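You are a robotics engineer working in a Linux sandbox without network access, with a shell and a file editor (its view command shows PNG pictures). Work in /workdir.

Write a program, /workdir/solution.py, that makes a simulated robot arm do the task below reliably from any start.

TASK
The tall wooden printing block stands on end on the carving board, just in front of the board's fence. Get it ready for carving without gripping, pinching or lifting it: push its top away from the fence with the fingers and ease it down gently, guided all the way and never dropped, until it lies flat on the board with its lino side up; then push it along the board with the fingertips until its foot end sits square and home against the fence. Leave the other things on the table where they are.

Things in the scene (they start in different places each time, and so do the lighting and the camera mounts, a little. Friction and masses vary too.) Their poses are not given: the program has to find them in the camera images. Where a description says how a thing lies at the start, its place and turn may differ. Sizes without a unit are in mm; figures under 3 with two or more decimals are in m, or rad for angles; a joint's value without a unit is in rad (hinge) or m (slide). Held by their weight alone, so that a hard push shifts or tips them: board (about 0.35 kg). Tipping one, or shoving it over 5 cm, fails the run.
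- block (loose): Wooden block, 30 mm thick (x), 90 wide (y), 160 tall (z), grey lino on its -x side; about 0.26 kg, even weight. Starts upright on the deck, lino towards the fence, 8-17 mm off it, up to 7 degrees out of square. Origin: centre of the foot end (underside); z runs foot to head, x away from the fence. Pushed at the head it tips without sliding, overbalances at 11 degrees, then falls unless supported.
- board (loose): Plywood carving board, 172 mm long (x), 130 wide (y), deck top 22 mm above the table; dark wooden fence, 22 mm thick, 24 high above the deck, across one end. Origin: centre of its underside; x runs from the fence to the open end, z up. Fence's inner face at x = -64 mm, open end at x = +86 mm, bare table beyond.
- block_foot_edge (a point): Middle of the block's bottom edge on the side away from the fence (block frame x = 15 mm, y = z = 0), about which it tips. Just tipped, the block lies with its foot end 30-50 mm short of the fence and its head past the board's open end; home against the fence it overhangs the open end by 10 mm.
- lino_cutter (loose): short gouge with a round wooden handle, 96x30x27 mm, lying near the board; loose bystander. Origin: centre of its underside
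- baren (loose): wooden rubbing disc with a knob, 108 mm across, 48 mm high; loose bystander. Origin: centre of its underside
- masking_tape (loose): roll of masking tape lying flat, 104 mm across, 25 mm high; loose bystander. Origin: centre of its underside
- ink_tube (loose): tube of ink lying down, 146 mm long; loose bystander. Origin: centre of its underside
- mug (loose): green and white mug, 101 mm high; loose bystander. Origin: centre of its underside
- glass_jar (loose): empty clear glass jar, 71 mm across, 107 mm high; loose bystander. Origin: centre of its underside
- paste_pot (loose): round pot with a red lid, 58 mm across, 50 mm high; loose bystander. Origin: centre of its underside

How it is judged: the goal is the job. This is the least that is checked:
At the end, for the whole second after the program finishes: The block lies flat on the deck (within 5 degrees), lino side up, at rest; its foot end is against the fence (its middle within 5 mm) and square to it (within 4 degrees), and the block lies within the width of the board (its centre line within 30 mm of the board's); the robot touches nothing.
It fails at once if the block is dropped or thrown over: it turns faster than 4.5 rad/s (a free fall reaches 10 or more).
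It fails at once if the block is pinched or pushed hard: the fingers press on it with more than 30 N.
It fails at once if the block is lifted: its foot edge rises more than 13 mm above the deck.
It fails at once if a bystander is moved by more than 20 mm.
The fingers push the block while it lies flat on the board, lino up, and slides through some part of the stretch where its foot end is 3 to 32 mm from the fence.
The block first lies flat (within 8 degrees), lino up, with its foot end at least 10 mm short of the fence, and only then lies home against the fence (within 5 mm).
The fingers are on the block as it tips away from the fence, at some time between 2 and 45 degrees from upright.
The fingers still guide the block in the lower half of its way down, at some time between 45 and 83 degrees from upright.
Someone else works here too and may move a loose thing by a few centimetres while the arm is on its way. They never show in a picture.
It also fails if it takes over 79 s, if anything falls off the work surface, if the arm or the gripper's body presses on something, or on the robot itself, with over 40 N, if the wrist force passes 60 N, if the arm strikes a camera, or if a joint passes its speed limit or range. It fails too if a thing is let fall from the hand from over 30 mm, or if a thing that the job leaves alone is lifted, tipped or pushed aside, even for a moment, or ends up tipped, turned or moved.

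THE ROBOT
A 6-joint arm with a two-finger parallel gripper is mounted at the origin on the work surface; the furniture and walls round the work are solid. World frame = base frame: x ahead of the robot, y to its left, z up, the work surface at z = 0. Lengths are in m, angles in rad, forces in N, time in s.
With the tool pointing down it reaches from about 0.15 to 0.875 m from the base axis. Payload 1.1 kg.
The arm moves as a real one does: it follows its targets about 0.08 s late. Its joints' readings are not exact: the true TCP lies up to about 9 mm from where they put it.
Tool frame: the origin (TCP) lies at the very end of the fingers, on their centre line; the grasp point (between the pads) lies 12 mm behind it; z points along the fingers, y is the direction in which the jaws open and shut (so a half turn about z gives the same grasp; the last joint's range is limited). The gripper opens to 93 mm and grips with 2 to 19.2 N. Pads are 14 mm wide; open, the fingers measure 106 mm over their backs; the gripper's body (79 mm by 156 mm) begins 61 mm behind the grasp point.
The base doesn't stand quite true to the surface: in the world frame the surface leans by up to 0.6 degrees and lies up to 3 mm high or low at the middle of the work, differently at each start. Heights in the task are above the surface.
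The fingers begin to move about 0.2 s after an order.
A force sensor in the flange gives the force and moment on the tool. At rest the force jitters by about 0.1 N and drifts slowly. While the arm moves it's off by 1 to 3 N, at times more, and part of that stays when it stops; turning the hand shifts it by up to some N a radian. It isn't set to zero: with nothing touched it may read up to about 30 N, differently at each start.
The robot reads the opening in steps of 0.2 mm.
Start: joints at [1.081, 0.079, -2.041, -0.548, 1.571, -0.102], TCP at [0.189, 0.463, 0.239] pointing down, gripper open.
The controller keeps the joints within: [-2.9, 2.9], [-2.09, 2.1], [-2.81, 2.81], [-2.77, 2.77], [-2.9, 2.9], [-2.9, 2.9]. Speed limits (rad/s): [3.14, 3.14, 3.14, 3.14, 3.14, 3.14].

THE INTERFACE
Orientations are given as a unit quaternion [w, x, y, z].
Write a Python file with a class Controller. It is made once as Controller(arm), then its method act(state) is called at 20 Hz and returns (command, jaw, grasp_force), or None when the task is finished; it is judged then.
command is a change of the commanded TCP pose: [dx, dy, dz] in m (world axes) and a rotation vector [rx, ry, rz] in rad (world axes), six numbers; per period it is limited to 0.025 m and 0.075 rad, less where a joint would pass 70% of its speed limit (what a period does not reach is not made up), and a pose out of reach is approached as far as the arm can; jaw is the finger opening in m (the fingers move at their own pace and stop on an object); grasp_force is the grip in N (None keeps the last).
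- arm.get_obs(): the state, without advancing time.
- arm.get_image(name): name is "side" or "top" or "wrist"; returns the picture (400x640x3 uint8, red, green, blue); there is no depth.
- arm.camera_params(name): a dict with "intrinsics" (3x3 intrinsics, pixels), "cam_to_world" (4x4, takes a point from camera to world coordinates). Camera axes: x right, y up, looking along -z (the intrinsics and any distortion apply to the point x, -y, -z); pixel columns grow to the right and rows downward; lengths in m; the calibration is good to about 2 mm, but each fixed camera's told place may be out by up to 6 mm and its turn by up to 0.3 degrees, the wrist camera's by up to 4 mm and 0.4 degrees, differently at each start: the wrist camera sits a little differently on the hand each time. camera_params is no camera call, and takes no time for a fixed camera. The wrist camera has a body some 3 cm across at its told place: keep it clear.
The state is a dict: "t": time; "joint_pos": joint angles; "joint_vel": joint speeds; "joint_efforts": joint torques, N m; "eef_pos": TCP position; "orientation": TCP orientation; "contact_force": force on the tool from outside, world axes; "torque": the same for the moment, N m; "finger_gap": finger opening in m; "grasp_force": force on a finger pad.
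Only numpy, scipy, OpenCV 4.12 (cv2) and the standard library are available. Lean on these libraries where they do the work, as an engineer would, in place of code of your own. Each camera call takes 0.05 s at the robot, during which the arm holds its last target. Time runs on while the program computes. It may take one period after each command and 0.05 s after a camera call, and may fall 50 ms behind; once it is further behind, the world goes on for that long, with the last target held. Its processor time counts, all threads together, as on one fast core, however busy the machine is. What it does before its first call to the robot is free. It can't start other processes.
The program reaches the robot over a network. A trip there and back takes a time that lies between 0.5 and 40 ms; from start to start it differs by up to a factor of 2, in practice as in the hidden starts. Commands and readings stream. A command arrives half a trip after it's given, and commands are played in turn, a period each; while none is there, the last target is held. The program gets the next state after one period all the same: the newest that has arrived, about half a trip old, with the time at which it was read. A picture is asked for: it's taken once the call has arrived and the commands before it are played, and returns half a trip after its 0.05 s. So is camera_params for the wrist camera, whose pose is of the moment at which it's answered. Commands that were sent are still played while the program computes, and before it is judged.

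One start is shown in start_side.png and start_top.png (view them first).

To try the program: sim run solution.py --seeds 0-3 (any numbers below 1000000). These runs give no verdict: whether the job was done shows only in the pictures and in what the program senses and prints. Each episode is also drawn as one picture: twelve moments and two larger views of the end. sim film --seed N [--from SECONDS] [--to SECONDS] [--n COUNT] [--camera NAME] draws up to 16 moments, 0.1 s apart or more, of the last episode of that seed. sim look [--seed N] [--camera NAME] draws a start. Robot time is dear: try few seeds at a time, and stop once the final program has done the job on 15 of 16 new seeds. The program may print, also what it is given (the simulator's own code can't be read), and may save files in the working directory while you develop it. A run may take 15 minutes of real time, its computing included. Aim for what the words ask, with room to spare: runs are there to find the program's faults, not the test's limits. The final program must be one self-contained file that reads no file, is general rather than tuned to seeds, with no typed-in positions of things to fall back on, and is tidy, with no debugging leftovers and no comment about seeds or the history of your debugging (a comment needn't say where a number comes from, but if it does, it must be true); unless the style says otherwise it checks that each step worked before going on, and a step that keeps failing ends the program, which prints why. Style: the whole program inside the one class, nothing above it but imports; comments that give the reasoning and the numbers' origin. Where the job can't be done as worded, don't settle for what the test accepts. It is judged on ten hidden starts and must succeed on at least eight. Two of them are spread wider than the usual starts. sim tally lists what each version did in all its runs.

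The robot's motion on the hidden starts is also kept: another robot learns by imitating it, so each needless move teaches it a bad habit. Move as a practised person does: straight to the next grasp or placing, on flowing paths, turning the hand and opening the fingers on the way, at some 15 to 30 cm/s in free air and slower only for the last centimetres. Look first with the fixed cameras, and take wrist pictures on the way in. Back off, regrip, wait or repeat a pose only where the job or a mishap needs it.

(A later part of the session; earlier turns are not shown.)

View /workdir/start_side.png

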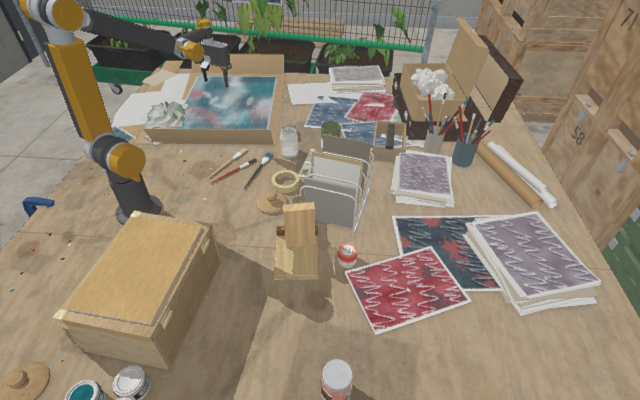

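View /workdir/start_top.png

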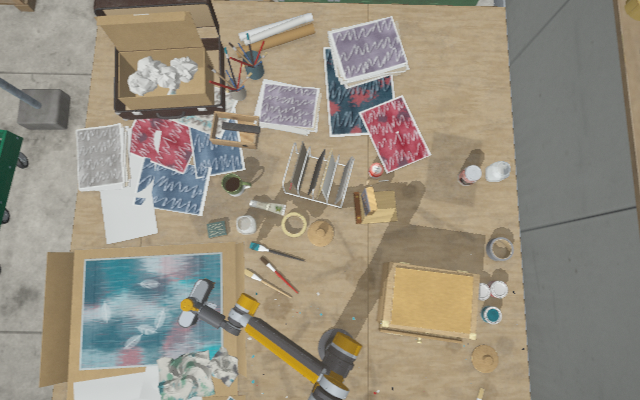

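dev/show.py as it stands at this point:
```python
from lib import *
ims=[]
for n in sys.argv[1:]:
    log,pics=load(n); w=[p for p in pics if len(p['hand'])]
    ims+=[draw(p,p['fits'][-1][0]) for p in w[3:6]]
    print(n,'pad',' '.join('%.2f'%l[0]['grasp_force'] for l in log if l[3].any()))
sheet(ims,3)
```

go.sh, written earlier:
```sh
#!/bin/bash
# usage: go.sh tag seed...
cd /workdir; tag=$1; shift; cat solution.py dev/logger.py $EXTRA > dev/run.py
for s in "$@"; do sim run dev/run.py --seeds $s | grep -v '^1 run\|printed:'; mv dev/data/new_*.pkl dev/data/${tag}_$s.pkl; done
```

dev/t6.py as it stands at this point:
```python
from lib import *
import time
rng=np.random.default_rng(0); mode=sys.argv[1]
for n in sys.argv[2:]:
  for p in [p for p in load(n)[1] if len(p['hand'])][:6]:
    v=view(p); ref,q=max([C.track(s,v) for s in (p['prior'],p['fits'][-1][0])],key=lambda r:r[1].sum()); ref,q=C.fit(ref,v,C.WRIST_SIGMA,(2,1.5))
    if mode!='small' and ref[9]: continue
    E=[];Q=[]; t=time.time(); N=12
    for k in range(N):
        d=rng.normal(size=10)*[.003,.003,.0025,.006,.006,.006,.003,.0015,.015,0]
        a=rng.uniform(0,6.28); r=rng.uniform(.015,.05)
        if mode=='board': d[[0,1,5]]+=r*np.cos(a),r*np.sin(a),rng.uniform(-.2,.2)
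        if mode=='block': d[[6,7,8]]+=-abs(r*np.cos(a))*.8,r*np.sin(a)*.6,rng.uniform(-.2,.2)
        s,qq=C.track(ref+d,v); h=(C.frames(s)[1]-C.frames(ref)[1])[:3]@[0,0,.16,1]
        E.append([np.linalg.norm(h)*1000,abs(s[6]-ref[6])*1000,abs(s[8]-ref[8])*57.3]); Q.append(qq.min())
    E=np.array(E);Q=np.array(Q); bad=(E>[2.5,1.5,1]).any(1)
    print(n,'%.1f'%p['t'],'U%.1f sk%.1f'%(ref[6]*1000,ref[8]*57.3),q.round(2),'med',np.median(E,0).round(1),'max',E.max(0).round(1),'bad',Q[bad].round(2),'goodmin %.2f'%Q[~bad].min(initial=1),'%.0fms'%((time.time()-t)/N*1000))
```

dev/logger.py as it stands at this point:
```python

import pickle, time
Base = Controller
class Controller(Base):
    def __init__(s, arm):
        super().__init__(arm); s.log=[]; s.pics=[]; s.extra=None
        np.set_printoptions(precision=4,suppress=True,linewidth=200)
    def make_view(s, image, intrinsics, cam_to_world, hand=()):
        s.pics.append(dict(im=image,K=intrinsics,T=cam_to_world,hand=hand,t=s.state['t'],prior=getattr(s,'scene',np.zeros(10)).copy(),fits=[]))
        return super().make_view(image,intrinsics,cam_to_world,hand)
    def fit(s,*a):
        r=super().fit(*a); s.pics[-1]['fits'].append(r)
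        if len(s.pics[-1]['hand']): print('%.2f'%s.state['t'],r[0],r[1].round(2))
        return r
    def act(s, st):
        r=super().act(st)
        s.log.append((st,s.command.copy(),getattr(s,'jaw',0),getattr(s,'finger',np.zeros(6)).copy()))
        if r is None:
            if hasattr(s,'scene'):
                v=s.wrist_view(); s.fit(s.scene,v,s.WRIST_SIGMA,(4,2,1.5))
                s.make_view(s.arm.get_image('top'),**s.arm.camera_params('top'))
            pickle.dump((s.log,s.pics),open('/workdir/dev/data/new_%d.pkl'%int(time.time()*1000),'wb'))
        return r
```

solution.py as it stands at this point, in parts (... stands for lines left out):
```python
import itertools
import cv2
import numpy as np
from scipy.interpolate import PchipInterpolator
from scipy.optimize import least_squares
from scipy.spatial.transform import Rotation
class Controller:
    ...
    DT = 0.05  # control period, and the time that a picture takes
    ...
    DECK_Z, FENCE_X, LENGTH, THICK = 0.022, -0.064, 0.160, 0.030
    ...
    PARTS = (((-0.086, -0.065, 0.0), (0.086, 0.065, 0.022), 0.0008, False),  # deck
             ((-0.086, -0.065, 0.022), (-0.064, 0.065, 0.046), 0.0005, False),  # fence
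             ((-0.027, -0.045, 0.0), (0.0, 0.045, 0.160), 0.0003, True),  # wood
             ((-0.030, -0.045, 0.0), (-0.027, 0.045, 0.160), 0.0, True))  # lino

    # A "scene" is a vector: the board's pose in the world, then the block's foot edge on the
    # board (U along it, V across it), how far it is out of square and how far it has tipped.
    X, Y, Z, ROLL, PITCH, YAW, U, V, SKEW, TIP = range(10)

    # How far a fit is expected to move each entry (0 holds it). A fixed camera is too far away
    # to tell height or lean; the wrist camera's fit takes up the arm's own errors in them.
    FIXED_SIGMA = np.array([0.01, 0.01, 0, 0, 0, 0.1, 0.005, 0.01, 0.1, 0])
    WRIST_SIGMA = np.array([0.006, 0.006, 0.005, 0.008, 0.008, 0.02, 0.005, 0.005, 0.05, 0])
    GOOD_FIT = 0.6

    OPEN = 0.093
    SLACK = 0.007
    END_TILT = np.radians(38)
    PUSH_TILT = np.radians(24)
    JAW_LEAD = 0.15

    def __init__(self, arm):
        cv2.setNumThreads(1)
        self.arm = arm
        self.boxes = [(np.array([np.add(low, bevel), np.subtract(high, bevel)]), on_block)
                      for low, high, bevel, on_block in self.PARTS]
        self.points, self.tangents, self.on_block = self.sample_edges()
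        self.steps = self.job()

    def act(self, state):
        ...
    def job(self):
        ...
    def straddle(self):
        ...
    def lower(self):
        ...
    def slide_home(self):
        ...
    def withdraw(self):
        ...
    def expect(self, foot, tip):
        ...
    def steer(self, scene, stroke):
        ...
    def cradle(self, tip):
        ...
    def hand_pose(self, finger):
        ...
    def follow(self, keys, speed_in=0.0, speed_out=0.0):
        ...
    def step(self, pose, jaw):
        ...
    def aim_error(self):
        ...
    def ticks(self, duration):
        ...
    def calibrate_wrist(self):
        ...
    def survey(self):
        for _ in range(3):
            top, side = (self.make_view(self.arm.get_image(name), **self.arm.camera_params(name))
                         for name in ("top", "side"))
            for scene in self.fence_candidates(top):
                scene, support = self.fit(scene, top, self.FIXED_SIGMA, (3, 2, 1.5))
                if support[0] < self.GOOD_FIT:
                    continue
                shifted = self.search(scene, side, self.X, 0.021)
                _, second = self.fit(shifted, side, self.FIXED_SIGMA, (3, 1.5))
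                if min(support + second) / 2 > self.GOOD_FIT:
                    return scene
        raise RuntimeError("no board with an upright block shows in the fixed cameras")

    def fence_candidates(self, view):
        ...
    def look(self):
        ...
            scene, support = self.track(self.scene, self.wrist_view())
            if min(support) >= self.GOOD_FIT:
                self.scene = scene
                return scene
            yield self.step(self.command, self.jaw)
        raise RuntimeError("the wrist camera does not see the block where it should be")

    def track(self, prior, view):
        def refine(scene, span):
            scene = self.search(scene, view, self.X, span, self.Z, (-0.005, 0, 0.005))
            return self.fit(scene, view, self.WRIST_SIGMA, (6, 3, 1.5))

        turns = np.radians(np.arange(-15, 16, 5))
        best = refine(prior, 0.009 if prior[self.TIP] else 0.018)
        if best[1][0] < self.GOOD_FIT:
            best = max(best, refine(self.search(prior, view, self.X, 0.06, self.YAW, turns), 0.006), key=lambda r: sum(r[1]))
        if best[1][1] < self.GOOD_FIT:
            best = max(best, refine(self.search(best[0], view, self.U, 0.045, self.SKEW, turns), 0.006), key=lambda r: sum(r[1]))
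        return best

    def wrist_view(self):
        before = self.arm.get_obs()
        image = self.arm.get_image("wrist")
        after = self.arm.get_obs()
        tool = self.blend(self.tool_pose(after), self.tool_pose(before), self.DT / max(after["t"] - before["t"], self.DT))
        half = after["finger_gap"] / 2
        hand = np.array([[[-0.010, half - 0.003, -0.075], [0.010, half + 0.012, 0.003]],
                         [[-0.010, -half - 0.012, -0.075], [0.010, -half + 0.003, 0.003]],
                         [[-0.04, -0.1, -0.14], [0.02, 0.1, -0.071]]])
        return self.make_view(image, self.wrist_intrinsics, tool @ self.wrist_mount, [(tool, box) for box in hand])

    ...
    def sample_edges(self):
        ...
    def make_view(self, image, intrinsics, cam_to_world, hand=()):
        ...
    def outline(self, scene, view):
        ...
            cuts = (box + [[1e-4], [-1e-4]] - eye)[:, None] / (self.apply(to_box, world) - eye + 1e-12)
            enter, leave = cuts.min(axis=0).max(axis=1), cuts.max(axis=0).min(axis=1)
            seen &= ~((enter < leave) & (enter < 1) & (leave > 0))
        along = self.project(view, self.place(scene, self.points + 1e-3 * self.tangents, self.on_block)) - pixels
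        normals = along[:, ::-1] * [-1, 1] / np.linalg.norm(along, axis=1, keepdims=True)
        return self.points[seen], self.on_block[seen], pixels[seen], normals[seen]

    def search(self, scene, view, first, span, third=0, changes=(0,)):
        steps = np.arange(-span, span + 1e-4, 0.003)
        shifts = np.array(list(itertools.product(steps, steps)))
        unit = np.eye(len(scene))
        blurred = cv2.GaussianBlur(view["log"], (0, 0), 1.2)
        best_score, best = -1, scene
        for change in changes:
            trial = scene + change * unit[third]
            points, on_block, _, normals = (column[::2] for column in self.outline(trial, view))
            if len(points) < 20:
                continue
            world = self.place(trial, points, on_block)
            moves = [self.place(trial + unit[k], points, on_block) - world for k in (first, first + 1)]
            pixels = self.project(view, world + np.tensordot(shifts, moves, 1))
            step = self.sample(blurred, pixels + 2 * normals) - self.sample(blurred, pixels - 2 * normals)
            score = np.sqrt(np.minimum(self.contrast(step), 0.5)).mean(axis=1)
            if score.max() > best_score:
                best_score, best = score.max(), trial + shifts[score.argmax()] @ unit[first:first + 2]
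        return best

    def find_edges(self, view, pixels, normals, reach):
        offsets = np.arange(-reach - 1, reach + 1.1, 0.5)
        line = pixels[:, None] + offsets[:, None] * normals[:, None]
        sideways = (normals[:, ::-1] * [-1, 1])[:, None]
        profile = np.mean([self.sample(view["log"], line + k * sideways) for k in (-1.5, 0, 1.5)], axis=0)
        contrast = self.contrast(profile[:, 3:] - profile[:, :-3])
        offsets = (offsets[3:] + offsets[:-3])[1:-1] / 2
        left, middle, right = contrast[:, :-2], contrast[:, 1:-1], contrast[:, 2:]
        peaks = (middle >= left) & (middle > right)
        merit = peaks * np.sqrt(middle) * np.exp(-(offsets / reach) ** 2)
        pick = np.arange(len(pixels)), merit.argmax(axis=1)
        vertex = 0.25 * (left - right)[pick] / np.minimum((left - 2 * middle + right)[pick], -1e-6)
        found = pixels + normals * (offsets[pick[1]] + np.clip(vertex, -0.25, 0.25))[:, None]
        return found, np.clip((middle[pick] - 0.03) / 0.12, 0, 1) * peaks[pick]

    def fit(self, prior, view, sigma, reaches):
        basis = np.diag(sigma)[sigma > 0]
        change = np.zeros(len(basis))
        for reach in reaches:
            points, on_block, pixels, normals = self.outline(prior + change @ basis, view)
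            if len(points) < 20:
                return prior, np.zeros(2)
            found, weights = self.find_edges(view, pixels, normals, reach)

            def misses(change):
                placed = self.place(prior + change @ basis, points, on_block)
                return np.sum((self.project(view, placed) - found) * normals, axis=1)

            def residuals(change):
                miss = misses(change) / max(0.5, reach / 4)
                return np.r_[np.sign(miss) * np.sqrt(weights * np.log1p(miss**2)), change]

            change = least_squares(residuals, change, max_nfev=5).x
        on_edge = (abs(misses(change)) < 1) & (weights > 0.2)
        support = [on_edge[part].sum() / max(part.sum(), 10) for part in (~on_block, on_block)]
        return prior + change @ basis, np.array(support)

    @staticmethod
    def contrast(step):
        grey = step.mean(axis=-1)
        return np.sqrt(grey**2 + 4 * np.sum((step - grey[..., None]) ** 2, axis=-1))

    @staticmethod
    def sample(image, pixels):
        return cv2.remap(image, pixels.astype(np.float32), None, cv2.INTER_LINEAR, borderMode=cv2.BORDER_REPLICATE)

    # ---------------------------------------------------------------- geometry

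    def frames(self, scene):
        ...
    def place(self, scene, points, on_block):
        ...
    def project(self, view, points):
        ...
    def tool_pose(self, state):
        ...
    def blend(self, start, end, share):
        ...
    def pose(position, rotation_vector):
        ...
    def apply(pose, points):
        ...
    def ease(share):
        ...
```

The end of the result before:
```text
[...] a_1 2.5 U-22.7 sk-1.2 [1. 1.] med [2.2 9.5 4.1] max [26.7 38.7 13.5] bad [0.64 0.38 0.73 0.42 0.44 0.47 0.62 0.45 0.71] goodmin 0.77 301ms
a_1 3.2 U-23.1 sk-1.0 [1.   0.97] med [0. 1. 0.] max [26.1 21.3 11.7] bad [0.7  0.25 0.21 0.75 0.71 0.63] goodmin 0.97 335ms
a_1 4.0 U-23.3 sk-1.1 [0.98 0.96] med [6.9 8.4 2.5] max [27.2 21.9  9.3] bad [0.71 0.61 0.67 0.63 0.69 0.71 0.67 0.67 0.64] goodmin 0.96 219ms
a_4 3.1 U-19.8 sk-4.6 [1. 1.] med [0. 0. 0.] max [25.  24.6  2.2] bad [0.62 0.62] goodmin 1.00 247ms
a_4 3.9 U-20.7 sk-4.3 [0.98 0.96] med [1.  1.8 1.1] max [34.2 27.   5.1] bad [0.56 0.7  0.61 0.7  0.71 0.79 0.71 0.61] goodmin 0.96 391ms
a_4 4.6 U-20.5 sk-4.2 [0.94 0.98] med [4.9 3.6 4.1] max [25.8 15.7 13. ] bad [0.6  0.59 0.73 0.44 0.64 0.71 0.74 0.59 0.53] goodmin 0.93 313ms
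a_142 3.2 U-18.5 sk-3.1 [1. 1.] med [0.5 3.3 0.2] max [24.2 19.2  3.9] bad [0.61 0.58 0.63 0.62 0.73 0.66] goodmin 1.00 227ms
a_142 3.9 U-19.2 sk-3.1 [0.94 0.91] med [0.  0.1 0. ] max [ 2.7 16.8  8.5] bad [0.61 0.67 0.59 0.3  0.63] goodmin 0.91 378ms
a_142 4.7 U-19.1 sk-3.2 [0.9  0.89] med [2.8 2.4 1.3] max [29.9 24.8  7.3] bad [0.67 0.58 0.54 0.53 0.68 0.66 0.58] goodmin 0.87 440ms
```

```bash
cd /workdir; python3 - <<'E'
s=open('solution.py').read()
a=s.index('    def find_edges('); b=s.index('    @staticmethod\n    def contrast')
s=s[:a]+'''    def find_edges(self, view, pixels, normals, reach):
        offsets = np.arange(-reach - 1, reach + 1.1, 0.5)
        line = pixels[:, None] + offsets[:, None] * normals[:, None]
        sideways = (normals[:, ::-1] * [-1, 1])[:, None]
        profile = sum(self.sample(view["log"], line + k * sideways) for k in (-1.5, 0, 1.5)) / 3
        contrast = self.contrast(profile[:, 3:] - profile[:, :-3])
        left, middle, right = contrast[:, :-2], contrast[:, 1:-1], contrast[:, 2:]
        vertex = 0.25 * (left - right) / np.minimum(left - 2 * middle + right, -1e-6)
        offsets = (offsets[3:] + offsets[:-3])[1:-1] / 2 + vertex
        strength = np.sqrt(np.clip((middle - 0.04) / 0.4, 0, 1)) * (middle >= left) * (middle > right)
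        strongest = np.argsort(-strength, axis=1)[:, :5]
        return np.take_along_axis(offsets, strongest, 1).T, np.take_along_axis(strength, strongest, 1).T

    def fit(self, prior, view, sigma, reach):
        basis = np.diag(sigma)[sigma > 0]
        change = np.zeros(len(basis))
        for reach, starts, widths in ((reach, 40, (4, 3, 2, 1.5, 1)), (reach / 2, 16, (2, 1.5, 1)), (2, 1, (1, 0.7, 0.7))):
            scene = prior + change @ basis
            points, on_block, pixels, normals = self.outline(scene, view)
            if len(points) < 20:
                return prior, np.zeros(2)
            edges, strength = self.find_edges(view, pixels, normals, reach)
            slope = np.array([np.sum((self.project(view, self.place(scene + 0.01 * b, points, on_block)) - pixels) * normals, axis=1)
                              for b in basis]) / 0.01
            trials = self.scatter[:starts, :len(basis)] * np.sqrt(starts / 40)
            for width in widths:
                miss = edges[:, None] - trials @ slope
                pull = strength[:, None] / (1 + (miss / width) ** 2) ** 2
                pull *= (pull == pull.max(axis=0)) / width**2
                normal = (slope * pull.sum(axis=0)[:, None]) @ slope.T + np.eye(len(basis))
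                gradient = (pull * edges[:, None]).sum(axis=0) @ slope.T - change
                trials = np.linalg.solve(normal, gradient[..., None])[..., 0]
            miss = edges[:, None] - trials @ slope
            score = (strength[:, None] / (1 + miss**2)).max(axis=0).sum(axis=1) - 0.2 * np.sum((change + trials) ** 2, axis=1)
            change = change + trials[score.argmax()]
        on_edge = np.any((abs(miss[:, 0]) < 1) & (strength > 0.2), axis=0)
        support = [on_edge[part].sum() / max(part.sum(), 10) for part in (~on_block, on_block)]
        return prior + change @ basis, np.array(support)

'''+s[b:]
s=s.replace("        self.steps = self.job()","        self.scatter = np.vstack([np.zeros(9), np.random.default_rng(0).normal(size=(39, 9))])\n        self.steps = self.job()")
s=s.replace("self.FIXED_SIGMA, (3, 2, 1.5))","self.FIXED_SIGMA, 6)").replace('''                shifted = self.search(scene, side, self.X, 0.021)
                _, second = self.fit(shifted, side, self.FIXED_SIGMA, (3, 1.5))''','''                _, second = self.fit(scene, side, self.FIXED_SIGMA, 12)''')
a=s.index('    def track('); b=s.index('    def wrist_view')
s=s[:a]+'''    def track(self, prior, view):
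        best = self.fit(prior, view, self.WRIST_SIGMA, 18)
        for first, turn in ((self.X, self.YAW), (self.U, self.SKEW)):
            if min(best[1]) < self.SURE_FIT:
                found = self.search(prior if first == self.X else best[0], view, first, turn)
                best = max(best, self.fit(found, view, self.WRIST_SIGMA, 18), key=lambda fit: sum(fit[1]))
        return best

'''+s[b:]
s=s.replace("def search(self, scene, view, first, span, third=0, changes=(0,)):\n        steps = np.arange(-span, span + 1e-4, 0.003)","def search(self, scene, view, first, third):\n        steps = np.linspace(-0.06, 0.06, 41)").replace("for change in changes:","for change in np.radians(np.arange(-15, 16, 5)):")
s=s.replace("    GOOD_FIT = 0.6\n","    GOOD_FIT, SURE_FIT = 0.6, 0.78\n")
s=s.replace("np.array([0.006, 0.006, 0.005, 0.008, 0.008, 0.02, 0.005, 0.005, 0.05, 0])","np.array([0.005, 0.005, 0.004, 0.008, 0.008, 0.015, 0.004, 0.003, 0.03, 0])").replace("np.array([0.01, 0.01, 0, 0, 0, 0.1, 0.005, 0.01, 0.1, 0])","np.array([0.008, 0.008, 0, 0, 0, 0.05, 0.004, 0.007, 0.08, 0])")
open('solution.py','w').write(s)
E
cd dev; sed -i 's/C.WRIST_SIGMA,(2,1.5))/C.WRIST_SIGMA,6)/' t6.py; sed -i 's/WRIST_SIGMA,(4,2,1.5))/WRIST_SIGMA,12)/' logger.py
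export OMP_NUM_THREADS=1; for m in small board block; do python3 t6.py $m a_1 a_4 a_142 > $m.txt & done; wait; cat small.txt board.txt block.txt
```

```text
a_1 2.5 U-22.7 sk-1.2 [1. 1.] med [0.1 0.1 0. ] max [0.4 0.1 0. ] bad [] goodmin 0.99 37ms
a_1 3.2 U-23.1 sk-1.0 [1.   0.98] med [0.1 0.  0. ] max [0.1 0.1 0. ] bad [] goodmin 0.96 39ms
a_1 4.0 U-23.2 sk-1.1 [0.99 0.96] med [0.1 0.1 0. ] max [0.1 0.2 0.1] bad [] goodmin 0.95 34ms
a_1 7.4 U-24.4 sk-0.9 [0.91 0.82] med [0.3 0.1 0. ] max [1.4 0.7 0.1] bad [] goodmin 0.75 229ms
a_1 9.9 U-55.6 sk-0.4 [0.81 0.99] med [0.3 0.2 0. ] max [5.4 1.6 0.1] bad [0.82 0.8 ] goodmin 0.80 58ms
a_1 10.9 U-64.9 sk-0.1 [0.94 0.98] med [0.3 0.1 0. ] max [1.  0.2 0.2] bad [] goodmin 0.91 79ms
a_4 3.1 U-19.8 sk-4.6 [1. 1.] med [0. 0. 0.] max [0.2 0.1 0. ] bad [] goodmin 1.00 39ms
a_4 3.9 U-20.6 sk-4.3 [0.98 0.97] med [0.1 0.  0. ] max [0.2 0.1 0. ] bad [] goodmin 0.96 42ms
a_4 4.6 U-20.5 sk-4.2 [0.93 0.98] med [0.1 0.1 0. ] max [0.3 0.2 0.2] bad [] goodmin 0.93 38ms
a_4 8.0 U-22.1 sk-1.4 [0.94 0.87] med [0.6 0.2 0.1] max [1.6 1.7 0.1] bad [0.88] goodmin 0.83 33ms
a_4 10.6 U-58.5 sk0.0 [0.93 0.97] med [0.4 0.1 0. ] max [1.1 1.6 0. ] bad [0.86] goodmin 0.93 32ms
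a_4 11.4 U-64.9 sk-0.1 [0.93 1.  ] med [0.7 0.  0. ] max [2.4 0.3 0.1] bad [] goodmin 0.91 27ms
a_142 3.2 U-18.5 sk-3.1 [1. 1.] med [0.1 0.  0. ] max [0.3 0.2 0.2] bad [] goodmin 1.00 34ms
a_142 3.9 U-19.2 sk-3.1 [0.94 0.91] med [0.  0.1 0. ] max [0.1 0.1 0. ] bad [] goodmin 0.91 66ms
a_142 4.7 U-19.1 sk-3.2 [0.93 0.88] med [0. 0. 0.] max [0.2 0.1 0.1] bad [] goodmin 0.86 35ms
a_142 8.1 U-21.0 sk-1.2 [0.88 0.82] med [0.4 0.3 0. ] max [1.7 1.4 0.9] bad [] goodmin 0.78 132ms
a_142 10.6 U-48.1 sk-0.3 [0.81 0.99] med [0.4 0.2 0. ] max [0.8 0.4 0.7] bad [] goodmin 0.79 62ms
a_142 11.9 U-64.9 sk-0.1 [0.86 0.99] med [0.5 0.1 0. ] max [1.8 0.5 0.1] bad [] goodmin 0.80 122ms
a_1 2.5 U-22.7 sk-1.2 [1. 1.] med [0.2 0.  0.1] max [0.3 0.2 0.2] bad [] goodmin 0.99 409ms
a_1 3.2 U-23.1 sk-1.0 [1.   0.98] med [0. 0. 0.] max [ 0.3 29.4  0.3] bad [0.65 0.5  0.66] goodmin 0.97 494ms
a_1 4.0 U-23.2 sk-1.1 [0.99 0.96] med [0.1 0.1 0. ] max [0.2 0.3 0.1] bad [] goodmin 0.96 346ms
a_4 3.1 U-19.8 sk-4.6 [1. 1.] med [0. 0. 0.] max [0.1 0.1 0.2] bad [] goodmin 1.00 380ms
a_4 3.9 U-20.6 sk-4.3 [0.98 0.97] med [0.1 0.1 0.1] max [0.3 0.2 0.1] bad [] goodmin 0.95 324ms
a_4 4.6 U-20.5 sk-4.2 [0.93 0.98] med [0.  0.1 0. ] max [0.1 0.1 0.1] bad [] goodmin 0.94 332ms
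a_142 3.2 U-18.5 sk-3.1 [1. 1.] med [0.3 0.  0.1] max [0.5 0.2 0.2] bad [] goodmin 0.99 401ms
a_142 3.9 U-19.2 sk-3.1 [0.94 0.91] med [0.1 0.1 0.1] max [0.2 0.1 0.1] bad [] goodmin 0.90 406ms
a_142 4.7 U-19.1 sk-3.2 [0.93 0.88] med [0.1 0.  0. ] max [0.2 0.1 0.2] bad [] goodmin 0.87 332ms
a_1 2.5 U-22.7 sk-1.2 [1. 1.] med [0.2 5.2 2.3] max [ 4.2 42.  14.3] bad [0.79 0.48 0.52 0.39 0.43 0.26 0.38] goodmin 1.00 592ms
a_1 3.2 U-23.1 sk-1.0 [1.   0.98] med [0.  0.1 0. ] max [34.9 25.   1.3] bad [0.79 0.61 0.79] goodmin 0.97 641ms
a_1 4.0 U-23.2 sk-1.1 [0.99 0.96] med [0.1 0.2 0.1] max [ 4.8 32.5  5. ] bad [0.64 0.72 0.7 ] goodmin 0.96 573ms
a_4 3.1 U-19.8 sk-4.6 [1. 1.] med [0. 0. 0.] max [ 0.4 23.4  9.8] bad [0.42 0.49] goodmin 1.00 703ms
a_4 3.9 U-20.6 sk-4.3 [0.98 0.97] med [0.1 0.1 0. ] max [34.3 26.4  4.4] bad [0.71 0.71 0.77] goodmin 0.96 693ms
a_4 4.6 U-20.5 sk-4.2 [0.93 0.98] med [0.1 0.1 0. ] max [16.9 17.6  2.2] bad [0.5] goodmin 0.95 601ms
a_142 3.2 U-18.5 sk-3.1 [1. 1.] med [0.4 3.4 1.3] max [ 1.1 28.5  9.8] bad [0.45 0.37 0.34 0.46 0.59 0.5  0.47 0.84] goodmin 0.99 616ms
a_142 3.9 U-19.2 sk-3.1 [0.94 0.91] med [0.  0.1 0. ] max [ 0.2 21.5  0.1] bad [0.68] goodmin 0.90 665ms
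a_142 4.7 U-19.1 sk-3.2 [0.93 0.88] med [0.1 0.1 0.1] max [19.3 14.8  9.2] bad [0.33 0.58 0.57] goodmin 0.87 575ms
```

```bash
cd /workdir; python3 - <<'E'
s=open('solution.py').read()
a=s.index('    def track('); b=s.index('    def wrist_view')
s=s[:a]+'''    def track(self, prior, view):
        enough = self.GOOD_FIT if prior[self.TIP] else self.SURE_FIT
        best = self.fit(prior, view, self.WRIST_SIGMA, 18)
        for first, turn in ((self.X, self.YAW), (self.U, self.SKEW)):
            if min(best[1]) < enough:
                board_found = first == self.U and best[1][0] > self.GOOD_FIT
                for guess in self.search(np.r_[best[0][:6], prior[6:]] if board_found else prior, view, first, turn):
                    best = max(best, self.fit(guess, view, self.WRIST_SIGMA, 18), key=lambda fit: sum(fit[1]))
        return best

'''+s[b:]
a=s.index('    def search('); b=s.index('    def find_edges')
s=s[:a]+'''    def search(self, scene, view, first, turn):
        steps = np.linspace(-0.06, 0.06, 41)
        shifts = np.array(list(itertools.product(steps, steps)))
        unit = np.eye(len(scene))
        blurred = cv2.GaussianBlur(view["log"], (0, 0), 1.2)
        guesses, scores = [], []
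        for angle in np.radians(np.arange(-15, 16, 5)):
            turned = scene + angle * unit[turn]
            points, on_block, _, normals = (column[::3] for column in self.outline(turned, view))
            if len(points) < 10:
                return
            world = self.place(turned, points, on_block)
            moves = [self.place(turned + unit[k], points, on_block) - world for k in (first, first + 1)]
            pixels = self.project(view, world + np.tensordot(shifts, moves, 1))
            step = self.sample(blurred, pixels + 2 * normals) - self.sample(blurred, pixels - 2 * normals)
            scores.append(np.sqrt(np.minimum(self.contrast(step), 0.5)).mean(axis=1))
            guesses.append(turned + shifts @ unit[first:first + 2])
        guesses, scores = np.vstack(guesses), np.concatenate(scores)
        for _ in range(5):
            guess = guesses[scores.argmax()]
            scores[np.all(abs(guesses - guess) <= 2 * self.WRIST_SIGMA + 0.06 * unit[turn], axis=1)] = -1
            yield guess

'''+s[b:]
s=s.replace("0.6, 0.78","0.6, 0.8")
open('solution.py','w').write(s)
E
cd dev; export OMP_NUM_THREADS=1; for m in board block; do python3 t6.py $m a_1 a_4 a_142 > $m.txt & done; wait; cat board.txt block.txt
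./go.sh b 101 216 212 151 2; echo 'Controller.END_TILT=np.radians(27); Controller.PUSH_TILT=np.radians(22)' > low.py; EXTRA=dev/low.py ./go.sh low 142; python3 show.py b_101 b_216 b_212 b_151 b_2 low_142
```

```text
a_1 2.5 U-22.7 sk-1.2 [1. 1.] med [0.1 0.  0.1] max [0.3 0.2 0.2] bad [] goodmin 0.99 446ms
a_1 3.2 U-23.1 sk-1.0 [1.   0.98] med [0. 0. 0.] max [ 0.1 10.8  0.1] bad [0.66] goodmin 0.97 527ms
a_1 4.0 U-23.2 sk-1.1 [0.99 0.96] med [0.1 0.1 0. ] max [0.2 0.3 0.1] bad [] goodmin 0.96 387ms
a_4 3.1 U-19.8 sk-4.6 [1. 1.] med [0.1 0.  0. ] max [0.1 0.1 0.2] bad [] goodmin 1.00 415ms
a_4 3.9 U-20.6 sk-4.3 [0.98 0.97] med [0.1 0.1 0.1] max [0.3 0.2 0.1] bad [] goodmin 0.95 512ms
a_4 4.6 U-20.5 sk-4.2 [0.93 0.98] med [0.1 0.1 0. ] max [0.1 0.1 0.1] bad [] goodmin 0.94 326ms
a_142 3.2 U-18.5 sk-3.1 [1. 1.] med [0.3 0.  0.1] max [0.5 0.2 0.3] bad [] goodmin 0.99 360ms
a_142 3.9 U-19.2 sk-3.1 [0.94 0.91] med [0.1 0.1 0.1] max [0.2 0.1 0.1] bad [] goodmin 0.90 446ms
a_142 4.7 U-19.1 sk-3.2 [0.93 0.88] med [0.1 0.  0. ] max [0.2 0.1 0.2] bad [] goodmin 0.87 356ms
a_1 2.5 U-22.7 sk-1.2 [1. 1.] med [0.1 0.  0.1] max [0.3 0.1 0.2] bad [] goodmin 0.99 752ms
a_1 3.2 U-23.1 sk-1.0 [1.   0.98] med [0. 0. 0.] max [0.1 0.1 0.1] bad [] goodmin 0.97 834ms
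a_1 4.0 U-23.2 sk-1.1 [0.99 0.96] med [0.1 0.1 0.1] max [ 0.4 32.6  0.4] bad [0.63] goodmin 0.95 730ms
a_4 3.1 U-19.8 sk-4.6 [1. 1.] med [0. 0. 0.] max [0.2 0.1 0.4] bad [] goodmin 0.72 658ms
a_4 3.9 U-20.6 sk-4.3 [0.98 0.97] med [0.1 0.  0. ] max [0.1 0.1 0.1] bad [] goodmin 0.96 697ms
a_4 4.6 U-20.5 sk-4.2 [0.93 0.98] med [0.1 0.1 0.1] max [32.9 21.   4. ] bad [0.5  0.82 0.77] goodmin 0.95 599ms
a_142 3.2 U-18.5 sk-3.1 [1. 1.] med [0.3 0.1 0.2] max [0.9 1.  2.3] bad [0.84] goodmin 0.84 617ms
a_142 3.9 U-19.2 sk-3.1 [0.94 0.91] med [0. 0. 0.] max [0.2 0.2 0.1] bad [] goodmin 0.91 696ms
a_142 4.7 U-19.1 sk-3.2 [0.93 0.88] med [0.1 0.  0. ] max [0.3 0.2 0.4] bad [] goodmin 0.85 642ms
seed 101: ran (13.81 s, 0.12 s of it while the program computed)
  peaks (forces smoothed over 0.04 s; joint_speed as a share of its limit): {'wrist_N': 3.53, 'joint_speed': 0.22}
    3.34 [ 0.6159 -0.2963 -0.0105 -0.0042  0.0043 -1.4986 -0.0226  0.0078 -0.033   0.    ] [1. 1.]
    4.07 [ 0.6137 -0.2942 -0.0092 -0.0019  0.0109 -1.4973 -0.0232  0.0072 -0.0284  0.    ] [1.   0.93]
    4.83 [ 0.6144 -0.2944 -0.0085 -0.0011  0.0113 -1.499  -0.0234  0.0069 -0.0279  0.    ] [0.99 0.91]
    8.25 [ 0.6158 -0.294  -0.0071  0.002  -0.0012 -1.4982 -0.0247  0.0073 -0.0209  1.5708] [0.94 0.89]
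    10.57 [ 0.6155 -0.2942 -0.0076  0.0075 -0.0024 -1.4967 -0.0512  0.0067  0.0017  1.5708] [0.93 0.96]
    11.49 [ 0.6156 -0.2938 -0.0078  0.0082 -0.0007 -1.4962 -0.065   0.0066 -0.0013  1.5708] [0.97 0.96]
    12.36 [ 0.6153 -0.2936 -0.0079  0.0066  0.0003 -1.4961 -0.0649  0.0067  0.0008  1.5708] [0.94 1.  ]
seed 101 drawn, picture: /workdir/pics/film_19_101.png
seed 216: ran (13.73 s, 0.09 s of it while the program computed)
  peaks (forces smoothed over 0.04 s; joint_speed as a share of its limit): {'wrist_N': 2.6, 'joint_speed': 0.26}
    3.12 [ 0.4437 -0.3027 -0.0054  0.0001  0.0138 -1.8963 -0.0169 -0.0073  0.0105  0.    ] [1. 1.]
    3.83 [ 0.443  -0.3017 -0.0037  0.0045  0.0182 -1.8979 -0.0174 -0.0082  0.0127  0.    ] [0.99 0.96]
    4.61 [ 0.4435 -0.3025 -0.0029  0.0047  0.0173 -1.8984 -0.0175 -0.0084  0.0109  0.    ] [0.97 1.  ]
    8.03 [ 0.4445 -0.3015 -0.0009  0.0077  0.01   -1.8992 -0.0188 -0.0079 -0.0021  1.5708] [0.92 0.93]
    10.55 [ 0.4441 -0.3018 -0.0018  0.0119  0.0086 -1.8981 -0.0515 -0.0077 -0.0018  1.5708] [0.95 1.  ]
    11.42 [ 0.4442 -0.3019 -0.0017  0.0145  0.0069 -1.8983 -0.0653 -0.0075 -0.0025  1.5708] [0.88 1.  ]
    12.29 [ 0.4443 -0.3007 -0.0023  0.0139  0.0116 -1.8977 -0.0647 -0.0074 -0.0034  1.5708] [0.9 1. ]
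seed 216 drawn, picture: /workdir/pics/film_20_216.png
seed 212: ran (13.45 s, 0.28 s of it while the program computed)
  peaks (forces smoothed over 0.04 s; joint_speed as a share of its limit): {'wrist_N': 2.46, 'joint_speed': 0.22}
    2.79 [ 0.5255 -0.1711 -0.0056 -0.0041  0.0077 -1.3712 -0.0238 -0.0069  0.0351  0.    ] [0.74 0.91]
    2.79 [ 0.5294 -0.1678 -0.005  -0.007   0.0086 -1.298  -0.0237 -0.0086  0.0077  0.    ] [0.58 0.88]
    2.79 [ 0.5223 -0.1704 -0.006  -0.0035  0.0082 -1.4212 -0.022  -0.0051  0.0804  0.    ] [0.54 0.92]
    2.79 [ 0.5213 -0.1709 -0.0062 -0.0028  0.0073 -1.4293 -0.0224 -0.0042  0.0871  0.    ] [0.41 0.89]
    2.79 [ 0.5201 -0.1441 -0.0045 -0.0064  0.0026 -1.3717 -0.0315 -0.0076  0.0591  0.    ] [0.34 0.68]
    2.79 [ 0.5153 -0.173  -0.0059 -0.0028  0.0091 -1.629  -0.0174 -0.0068  0.0262  0.    ] [0.4  0.53]
    2.79 [ 0.5255 -0.1713 -0.0054 -0.0074  0.009  -1.3721 -0.0254 -0.0059  0.0813  0.    ] [0.74 0.86]
    2.79 [ 0.5256 -0.1713 -0.006  -0.0039  0.0082 -1.3702 -0.0238 -0.0071  0.0275  0.    ] [0.71 0.89]
    2.79 [ 0.5258 -0.1713 -0.0068 -0.013   0.0037 -1.3745 -0.0874  0.01    0.013   0.    ] [0.46 0.52]
    2.79 [ 0.5255 -0.1714 -0.006  -0.0062  0.0095 -1.3714 -0.0187 -0.0127 -0.2332  0.    ] [0.74 0.55]
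    2.79 [ 0.5256 -0.1713 -0.006  -0.0034  0.0072 -1.3701 -0.0238 -0.007   0.0266  0.    ] [0.72 0.88]
    3.71 [ 0.5231 -0.1631 -0.0049 -0.0012  0.0111 -1.3638 -0.0246 -0.0081  0.0349  0.    ] [1.   0.93]
    4.48 [ 0.5237 -0.1628 -0.0037 -0.0027  0.0136 -1.3622 -0.0245 -0.0079  0.0342  0.    ] [1.  0.9]
    7.91 [ 0.5244 -0.1615 -0.0023  0.0026  0.0049 -1.3583 -0.0256 -0.0075 -0.0047  1.5708] [0.95 0.89]
    10.23 [ 0.5243 -0.1619 -0.0027  0.0041  0.0075 -1.3583 -0.0506 -0.0076 -0.0004  1.5708] [0.95 0.98]
    11.11 [ 0.5244 -0.1619 -0.0027  0.0043  0.0081 -1.3589 -0.0647 -0.0075 -0.0015  1.5708] [0.93 0.98]
    11.98 [ 0.5241 -0.1616 -0.0025  0.002   0.0107 -1.3578 -0.0649 -0.0076 -0.002   1.5708] [0.94 1.  ]
seed 212 drawn, picture: /workdir/pics/film_21_212.png
seed 151: ran (13.34 s, 0.09 s of it while the program computed)
  peaks (forces smoothed over 0.04 s; joint_speed as a share of its limit): {'wrist_N': 2.78, 'joint_speed': 0.21}
    2.85 [ 0.5758 -0.1695 -0.0111 -0.0042  0.0021 -1.4298 -0.0211  0.001   0.0968  0.    ] [0.99 1.  ]
    3.57 [ 0.5751 -0.169  -0.0099 -0.0013  0.0059 -1.4329 -0.0217  0.0006  0.0994  0.    ] [0.98 0.97]
    4.33 [ 0.5754 -0.1692 -0.0094  0.      0.0062 -1.4357 -0.0218  0.0004  0.1015  0.    ] [1.   0.95]
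    7.75 [ 0.5766 -0.1683 -0.0072  0.0041  0.0005 -1.4315 -0.0237  0.      0.0028  1.5708] [0.91 0.91]
    10.12 [ 0.5764 -0.1687 -0.0079  0.0065  0.0006 -1.4316 -0.0506  0.0006 -0.0018  1.5708] [0.89 0.98]
    11.03 [ 0.5763 -0.1683 -0.0081  0.008   0.001  -1.4328 -0.0648  0.0007 -0.0008  1.5708] [0.93 1.  ]
    11.90 [ 0.5759 -0.1676 -0.0083  0.0068  0.0042 -1.4322 -0.0647  0.0009 -0.0022  1.5708] [0.87 0.99]
seed 151 drawn, picture: /workdir/pics/film_22_151.png
seed 2: ran (13.62 s, 0.1 s of it while the program computed)
  peaks (forces smoothed over 0.04 s; joint_speed as a share of its limit): {'wrist_N': 3.97, 'joint_speed': 0.22}
    3.03 [ 0.5365 -0.2265 -0.0116 -0.0022  0.0116 -1.8593 -0.0195  0.0033 -0.1047  0.    ] [0.97 0.98]
    3.77 [ 0.536  -0.2229 -0.0117  0.0085  0.0192 -1.8542 -0.0205  0.0017 -0.1051  0.    ] [0.97 0.95]
    4.55 [ 0.5357 -0.2223 -0.0103  0.0095  0.0179 -1.8527 -0.0206  0.0022 -0.1051  0.    ] [0.99 0.96]
    7.97 [ 0.5378 -0.2208 -0.0088  0.0084  0.0078 -1.8541 -0.022   0.0027 -0.0222  1.5708] [0.92 0.93]
    10.40 [ 0.5374 -0.221  -0.0094  0.0067  0.0072 -1.8526 -0.0505  0.0024 -0.001   1.5708] [0.86 1.  ]
    11.28 [ 0.5373 -0.2213 -0.0095  0.0103  0.0063 -1.8528 -0.0648  0.0026 -0.0021  1.5708] [0.9 1. ]
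    12.17 [ 0.5368 -0.2208 -0.0099  0.0124  0.0119 -1.8517 -0.0648  0.0029 -0.0019  1.5708] [0.84 1.  ]
seed 2 drawn, picture: /workdir/pics/film_23_2.png
seed 142: ran (13.88 s, 0.11 s of it while the program computed)
  peaks (forces smoothed over 0.04 s; joint_speed as a share of its limit): {'wrist_N': 4.8, 'joint_speed': 0.23}
    3.27 [ 0.5556 -0.3055 -0.0132  0.0098  0.0161 -1.2438 -0.0184  0.007  -0.0523  0.    ] [1.   0.99]
    3.99 [ 0.555  -0.3056 -0.0136  0.0147  0.0215 -1.2432 -0.0192  0.0068 -0.0565  0.    ] [0.98 0.96]
    4.77 [ 0.555  -0.3057 -0.0121  0.0144  0.0219 -1.2436 -0.019   0.0068 -0.0566  0.    ] [0.91 0.9 ]
    8.18 [ 0.5566 -0.3061 -0.0101  0.0164  0.0154 -1.2414 -0.0287  0.0068 -0.016   1.5708] [0.86 0.84]
    10.40 [ 0.5566 -0.3059 -0.0108  0.0247  0.0148 -1.2419 -0.0499  0.0063  0.0018  1.5708] [0.9  0.99]
    11.57 [ 0.5557 -0.3038 -0.011   0.0269  0.0158 -1.2425 -0.0649  0.0067 -0.0022  1.5708] [0.87 0.99]
    12.44 [ 0.5553 -0.3034 -0.011   0.0232  0.0175 -1.2422 -0.0649  0.0067 -0.0016  1.5708] [0.8 1. ]
seed 142 drawn, picture: /workdir/pics/film_24_142.png
b_101 pad 0.00 0.00 0.00 0.00 0.00 0.00 0.00 0.00 0.00 0.07 0.11 0.09 0.09 0.08 0.07 0.06 0.06 0.05 0.04 0.03 0.02 0.01 0.00 0.00 0.00 0.00 0.05 0.09 0.11 0.12 0.15 0.17 0.19 0.21 0.24 0.26 0.29 0.31 0.33 0.35 0.37 0.39 0.41 0.43 0.44 0.45 0.47 0.48 0.48 0.49 0.50 0.49 0.51 0.49 0.51 0.51 0.51 0.52 0.53 0.53 0.54 0.54 0.54 0.55 0.53 0.00 0.00 0.00 0.00 0.00 0.00 0.00 0.00 0.00 0.00 0.00 0.00 0.00 0.00 0.00 0.00 0.00 0.00 0.00 0.00 0.00 0.00 0.00 0.00 0.00 0.00 0.00 0.00 0.00 0.00 0.67 0.75 0.78 0.76 0.75 0.74 0.73 0.72 0.71 0.71 0.70 0.69 0.69 0.68 0.68 0.67 0.67 0.57 0.65 0.69 0.68 0.66 0.65 0.65 0.64 0.64 0.63 0.63 0.62 0.62 0.62 0.61 1.02 1.53 1.60 1.54 1.62 0.66 0.00 0.00 0.00 0.00 0.00 0.00 0.00 0.00 0.00 0.00 0.00 0.00
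b_216 pad 0.00 0.00 0.00 0.00 0.00 0.00 0.00 0.00 0.00 0.09 0.08 0.08 0.07 0.07 0.07 0.06 0.05 0.04 0.03 0.03 0.02 0.00 0.00 0.00 0.00 0.00 0.04 0.08 0.09 0.11 0.12 0.14 0.16 0.18 0.20 0.22 0.24 0.26 0.28 0.30 0.32 0.34 0.35 0.37 0.38 0.39 0.40 0.41 0.42 0.43 0.43 0.43 0.44 0.44 0.45 0.45 0.46 0.46 0.47 0.47 0.47 0.48 0.48 0.48 0.01 0.00 0.00 0.00 0.00 0.00 0.00 0.00 0.00 0.00 0.00 0.00 0.00 0.00 0.00 0.00 0.00 0.00 0.00 0.00 0.00 0.00 0.00 0.00 0.00 0.00 0.00 0.00 0.00 0.00 0.00 0.39 0.47 0.47 0.47 0.46 0.45 0.44 0.43 0.42 0.42 0.42 0.42 0.41 0.41 0.41 0.42 0.41 0.41 0.42 0.41 0.41 0.40 0.43 0.44 0.45 0.44 0.44 0.44 0.44 0.45 0.45 0.45 0.45 0.45 0.45 0.45 1.26 1.20 1.21 1.25 0.24 0.00 0.00 0.00 0.00 0.00 0.00 0.00 0.00 0.00 0.00 0.00 0.00
b_212 pad 0.00 0.00 0.00 0.00 0.00 0.00 0.00 0.00 0.00 0.11 0.09 0.09 0.08 0.08 0.07 0.06 0.05 0.04 0.03 0.02 0.02 0.01 0.00 0.00 0.00 0.00 0.09 0.08 0.09 0.11 0.13 0.15 0.17 0.19 0.21 0.24 0.26 0.29 0.31 0.34 0.36 0.37 0.39 0.41 0.42 0.44 0.45 0.47 0.47 0.48 0.49 0.50 0.50 0.50 0.51 0.51 0.52 0.53 0.54 0.54 0.55 0.55 0.55 0.55 0.00 0.00 0.00 0.00 0.00 0.00 0.00 0.00 0.00 0.00 0.00 0.00 0.00 0.00 0.00 0.00 0.00 0.00 0.00 0.00 0.00 0.00 0.00 0.00 0.00 0.00 0.00 0.00 0.00 0.00 0.00 0.09 0.44 0.51 0.51 0.51 0.51 0.50 0.49 0.49 0.49 0.48 0.48 0.48 0.47 0.47 0.47 0.47 0.42 0.46 0.49 0.49 0.48 0.47 0.47 0.47 0.47 0.47 0.47 0.47 0.47 0.46 0.46 1.14 1.11 1.06 1.12 0.20 0.00 0.00 0.00 0.00 0.00 0.00 0.00 0.00 0.00 0.00 0.00 0.00
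b_151 pad 0.00 0.00 0.00 0.00 0.00 0.00 0.00 0.00 0.21 0.12 0.10 0.10 0.09 0.08 0.07 0.06 0.06 0.05 0.04 0.03 0.02 0.00 0.00 0.00 0.00 0.00 0.17 0.09 0.11 0.13 0.15 0.18 0.20 0.22 0.25 0.28 0.30 0.33 0.35 0.37 0.40 0.42 0.43 0.45 0.47 0.48 0.48 0.51 0.52 0.52 0.54 0.54 0.55 0.55 0.54 0.56 0.57 0.58 0.57 0.57 0.57 0.59 0.60 0.02 0.00 0.00 0.00 0.00 0.00 0.00 0.00 0.00 0.00 0.00 0.00 0.00 0.00 0.00 0.00 0.00 0.00 0.00 0.00 0.00 0.00 0.00 0.00 0.00 0.00 0.00 0.00 0.00 0.00 0.00 0.00 0.69 0.58 0.64 0.60 0.60 0.59 0.58 0.57 0.56 0.55 0.54 0.53 0.52 0.51 0.52 0.52 0.52 0.51 0.49 0.53 0.56 0.56 0.55 0.55 0.55 0.55 0.55 0.55 0.55 0.55 0.55 0.55 0.55 0.80 1.23 1.26 1.20 1.30 0.25 0.00 0.00 0.00 0.00 0.00 0.00 0.00 0.00 0.00 0.00 0.00 0.00
b_2 pad 0.00 0.00 0.00 0.00 0.00 0.00 0.00 0.00 0.00 0.12 0.10 0.09 0.09 0.08 0.07 0.07 0.06 0.05 0.04 0.03 0.02 0.01 0.00 0.00 0.00 0.00 0.37 0.09 0.10 0.12 0.14 0.16 0.18 0.21 0.23 0.26 0.28 0.31 0.33 0.36 0.38 0.40 0.41 0.43 0.45 0.46 0.47 0.49 0.50 0.51 0.51 0.52 0.52 0.52 0.53 0.53 0.54 0.55 0.55 0.56 0.56 0.57 0.57 0.00 0.00 0.00 0.00 0.00 0.00 0.00 0.00 0.00 0.00 0.00 0.00 0.00 0.00 0.00 0.00 0.00 0.00 0.00 0.00 0.00 0.00 0.00 0.00 0.00 0.00 0.00 0.00 0.00 0.00 0.00 0.00 0.82 0.73 0.77 0.76 0.76 0.76 0.76 0.76 0.77 0.77 0.78 0.78 0.79 0.80 0.81 0.82 0.83 0.84 0.85 0.84 0.87 0.89 0.91 0.91 0.92 0.93 0.94 0.95 0.96 0.97 0.99 1.00 1.01 1.02 1.92 1.97 1.99 2.01 1.27 0.01 0.00 0.00 0.00 0.00 0.00 0.00 0.00 0.00 0.00 0.00 0.00
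low_142 pad 0.00 0.00 0.00 0.00 0.00 0.00 0.00 0.00 0.14 0.15 0.13 0.12 0.11 0.10 0.09 0.08 0.07 0.06 0.05 0.04 0.03 0.01 0.00 0.00 0.00 0.00 0.02 0.12 0.14 0.16 0.19 0.22 0.25 0.28 0.31 0.34 0.37 0.40 0.43 0.47 0.50 0.53 0.55 0.58 0.59 0.63 0.67 0.70 0.67 0.70 0.71 0.72 0.72 0.74 0.76 0.79 0.89 0.88 0.87 0.83 0.82 0.82 0.81 0.81 0.81 0.80 0.49 0.43 0.31 0.05 0.00 0.00 0.00 0.00 0.00 0.00 0.00 0.00 0.00 0.00 0.00 0.00 0.00 0.00 0.00 0.00 0.00 0.00 0.00 0.00 0.00 0.00 0.00 0.00 0.00 0.00 0.70 0.90 0.96 1.00 1.04 1.07 1.10 1.13 1.16 1.20 1.23 1.26 1.28 1.31 1.28 1.41 1.46 1.48 1.49 1.51 1.53 1.51 1.51 1.53 1.53 1.54 1.50 1.49 1.52 1.51 2.36 2.18 2.20 2.21 2.21 2.22 2.24 2.24 1.84 0.76 0.00 0.00 0.00 0.00 0.00 0.00 0.00 0.00 0.00 0.00 0.00 0.00
```

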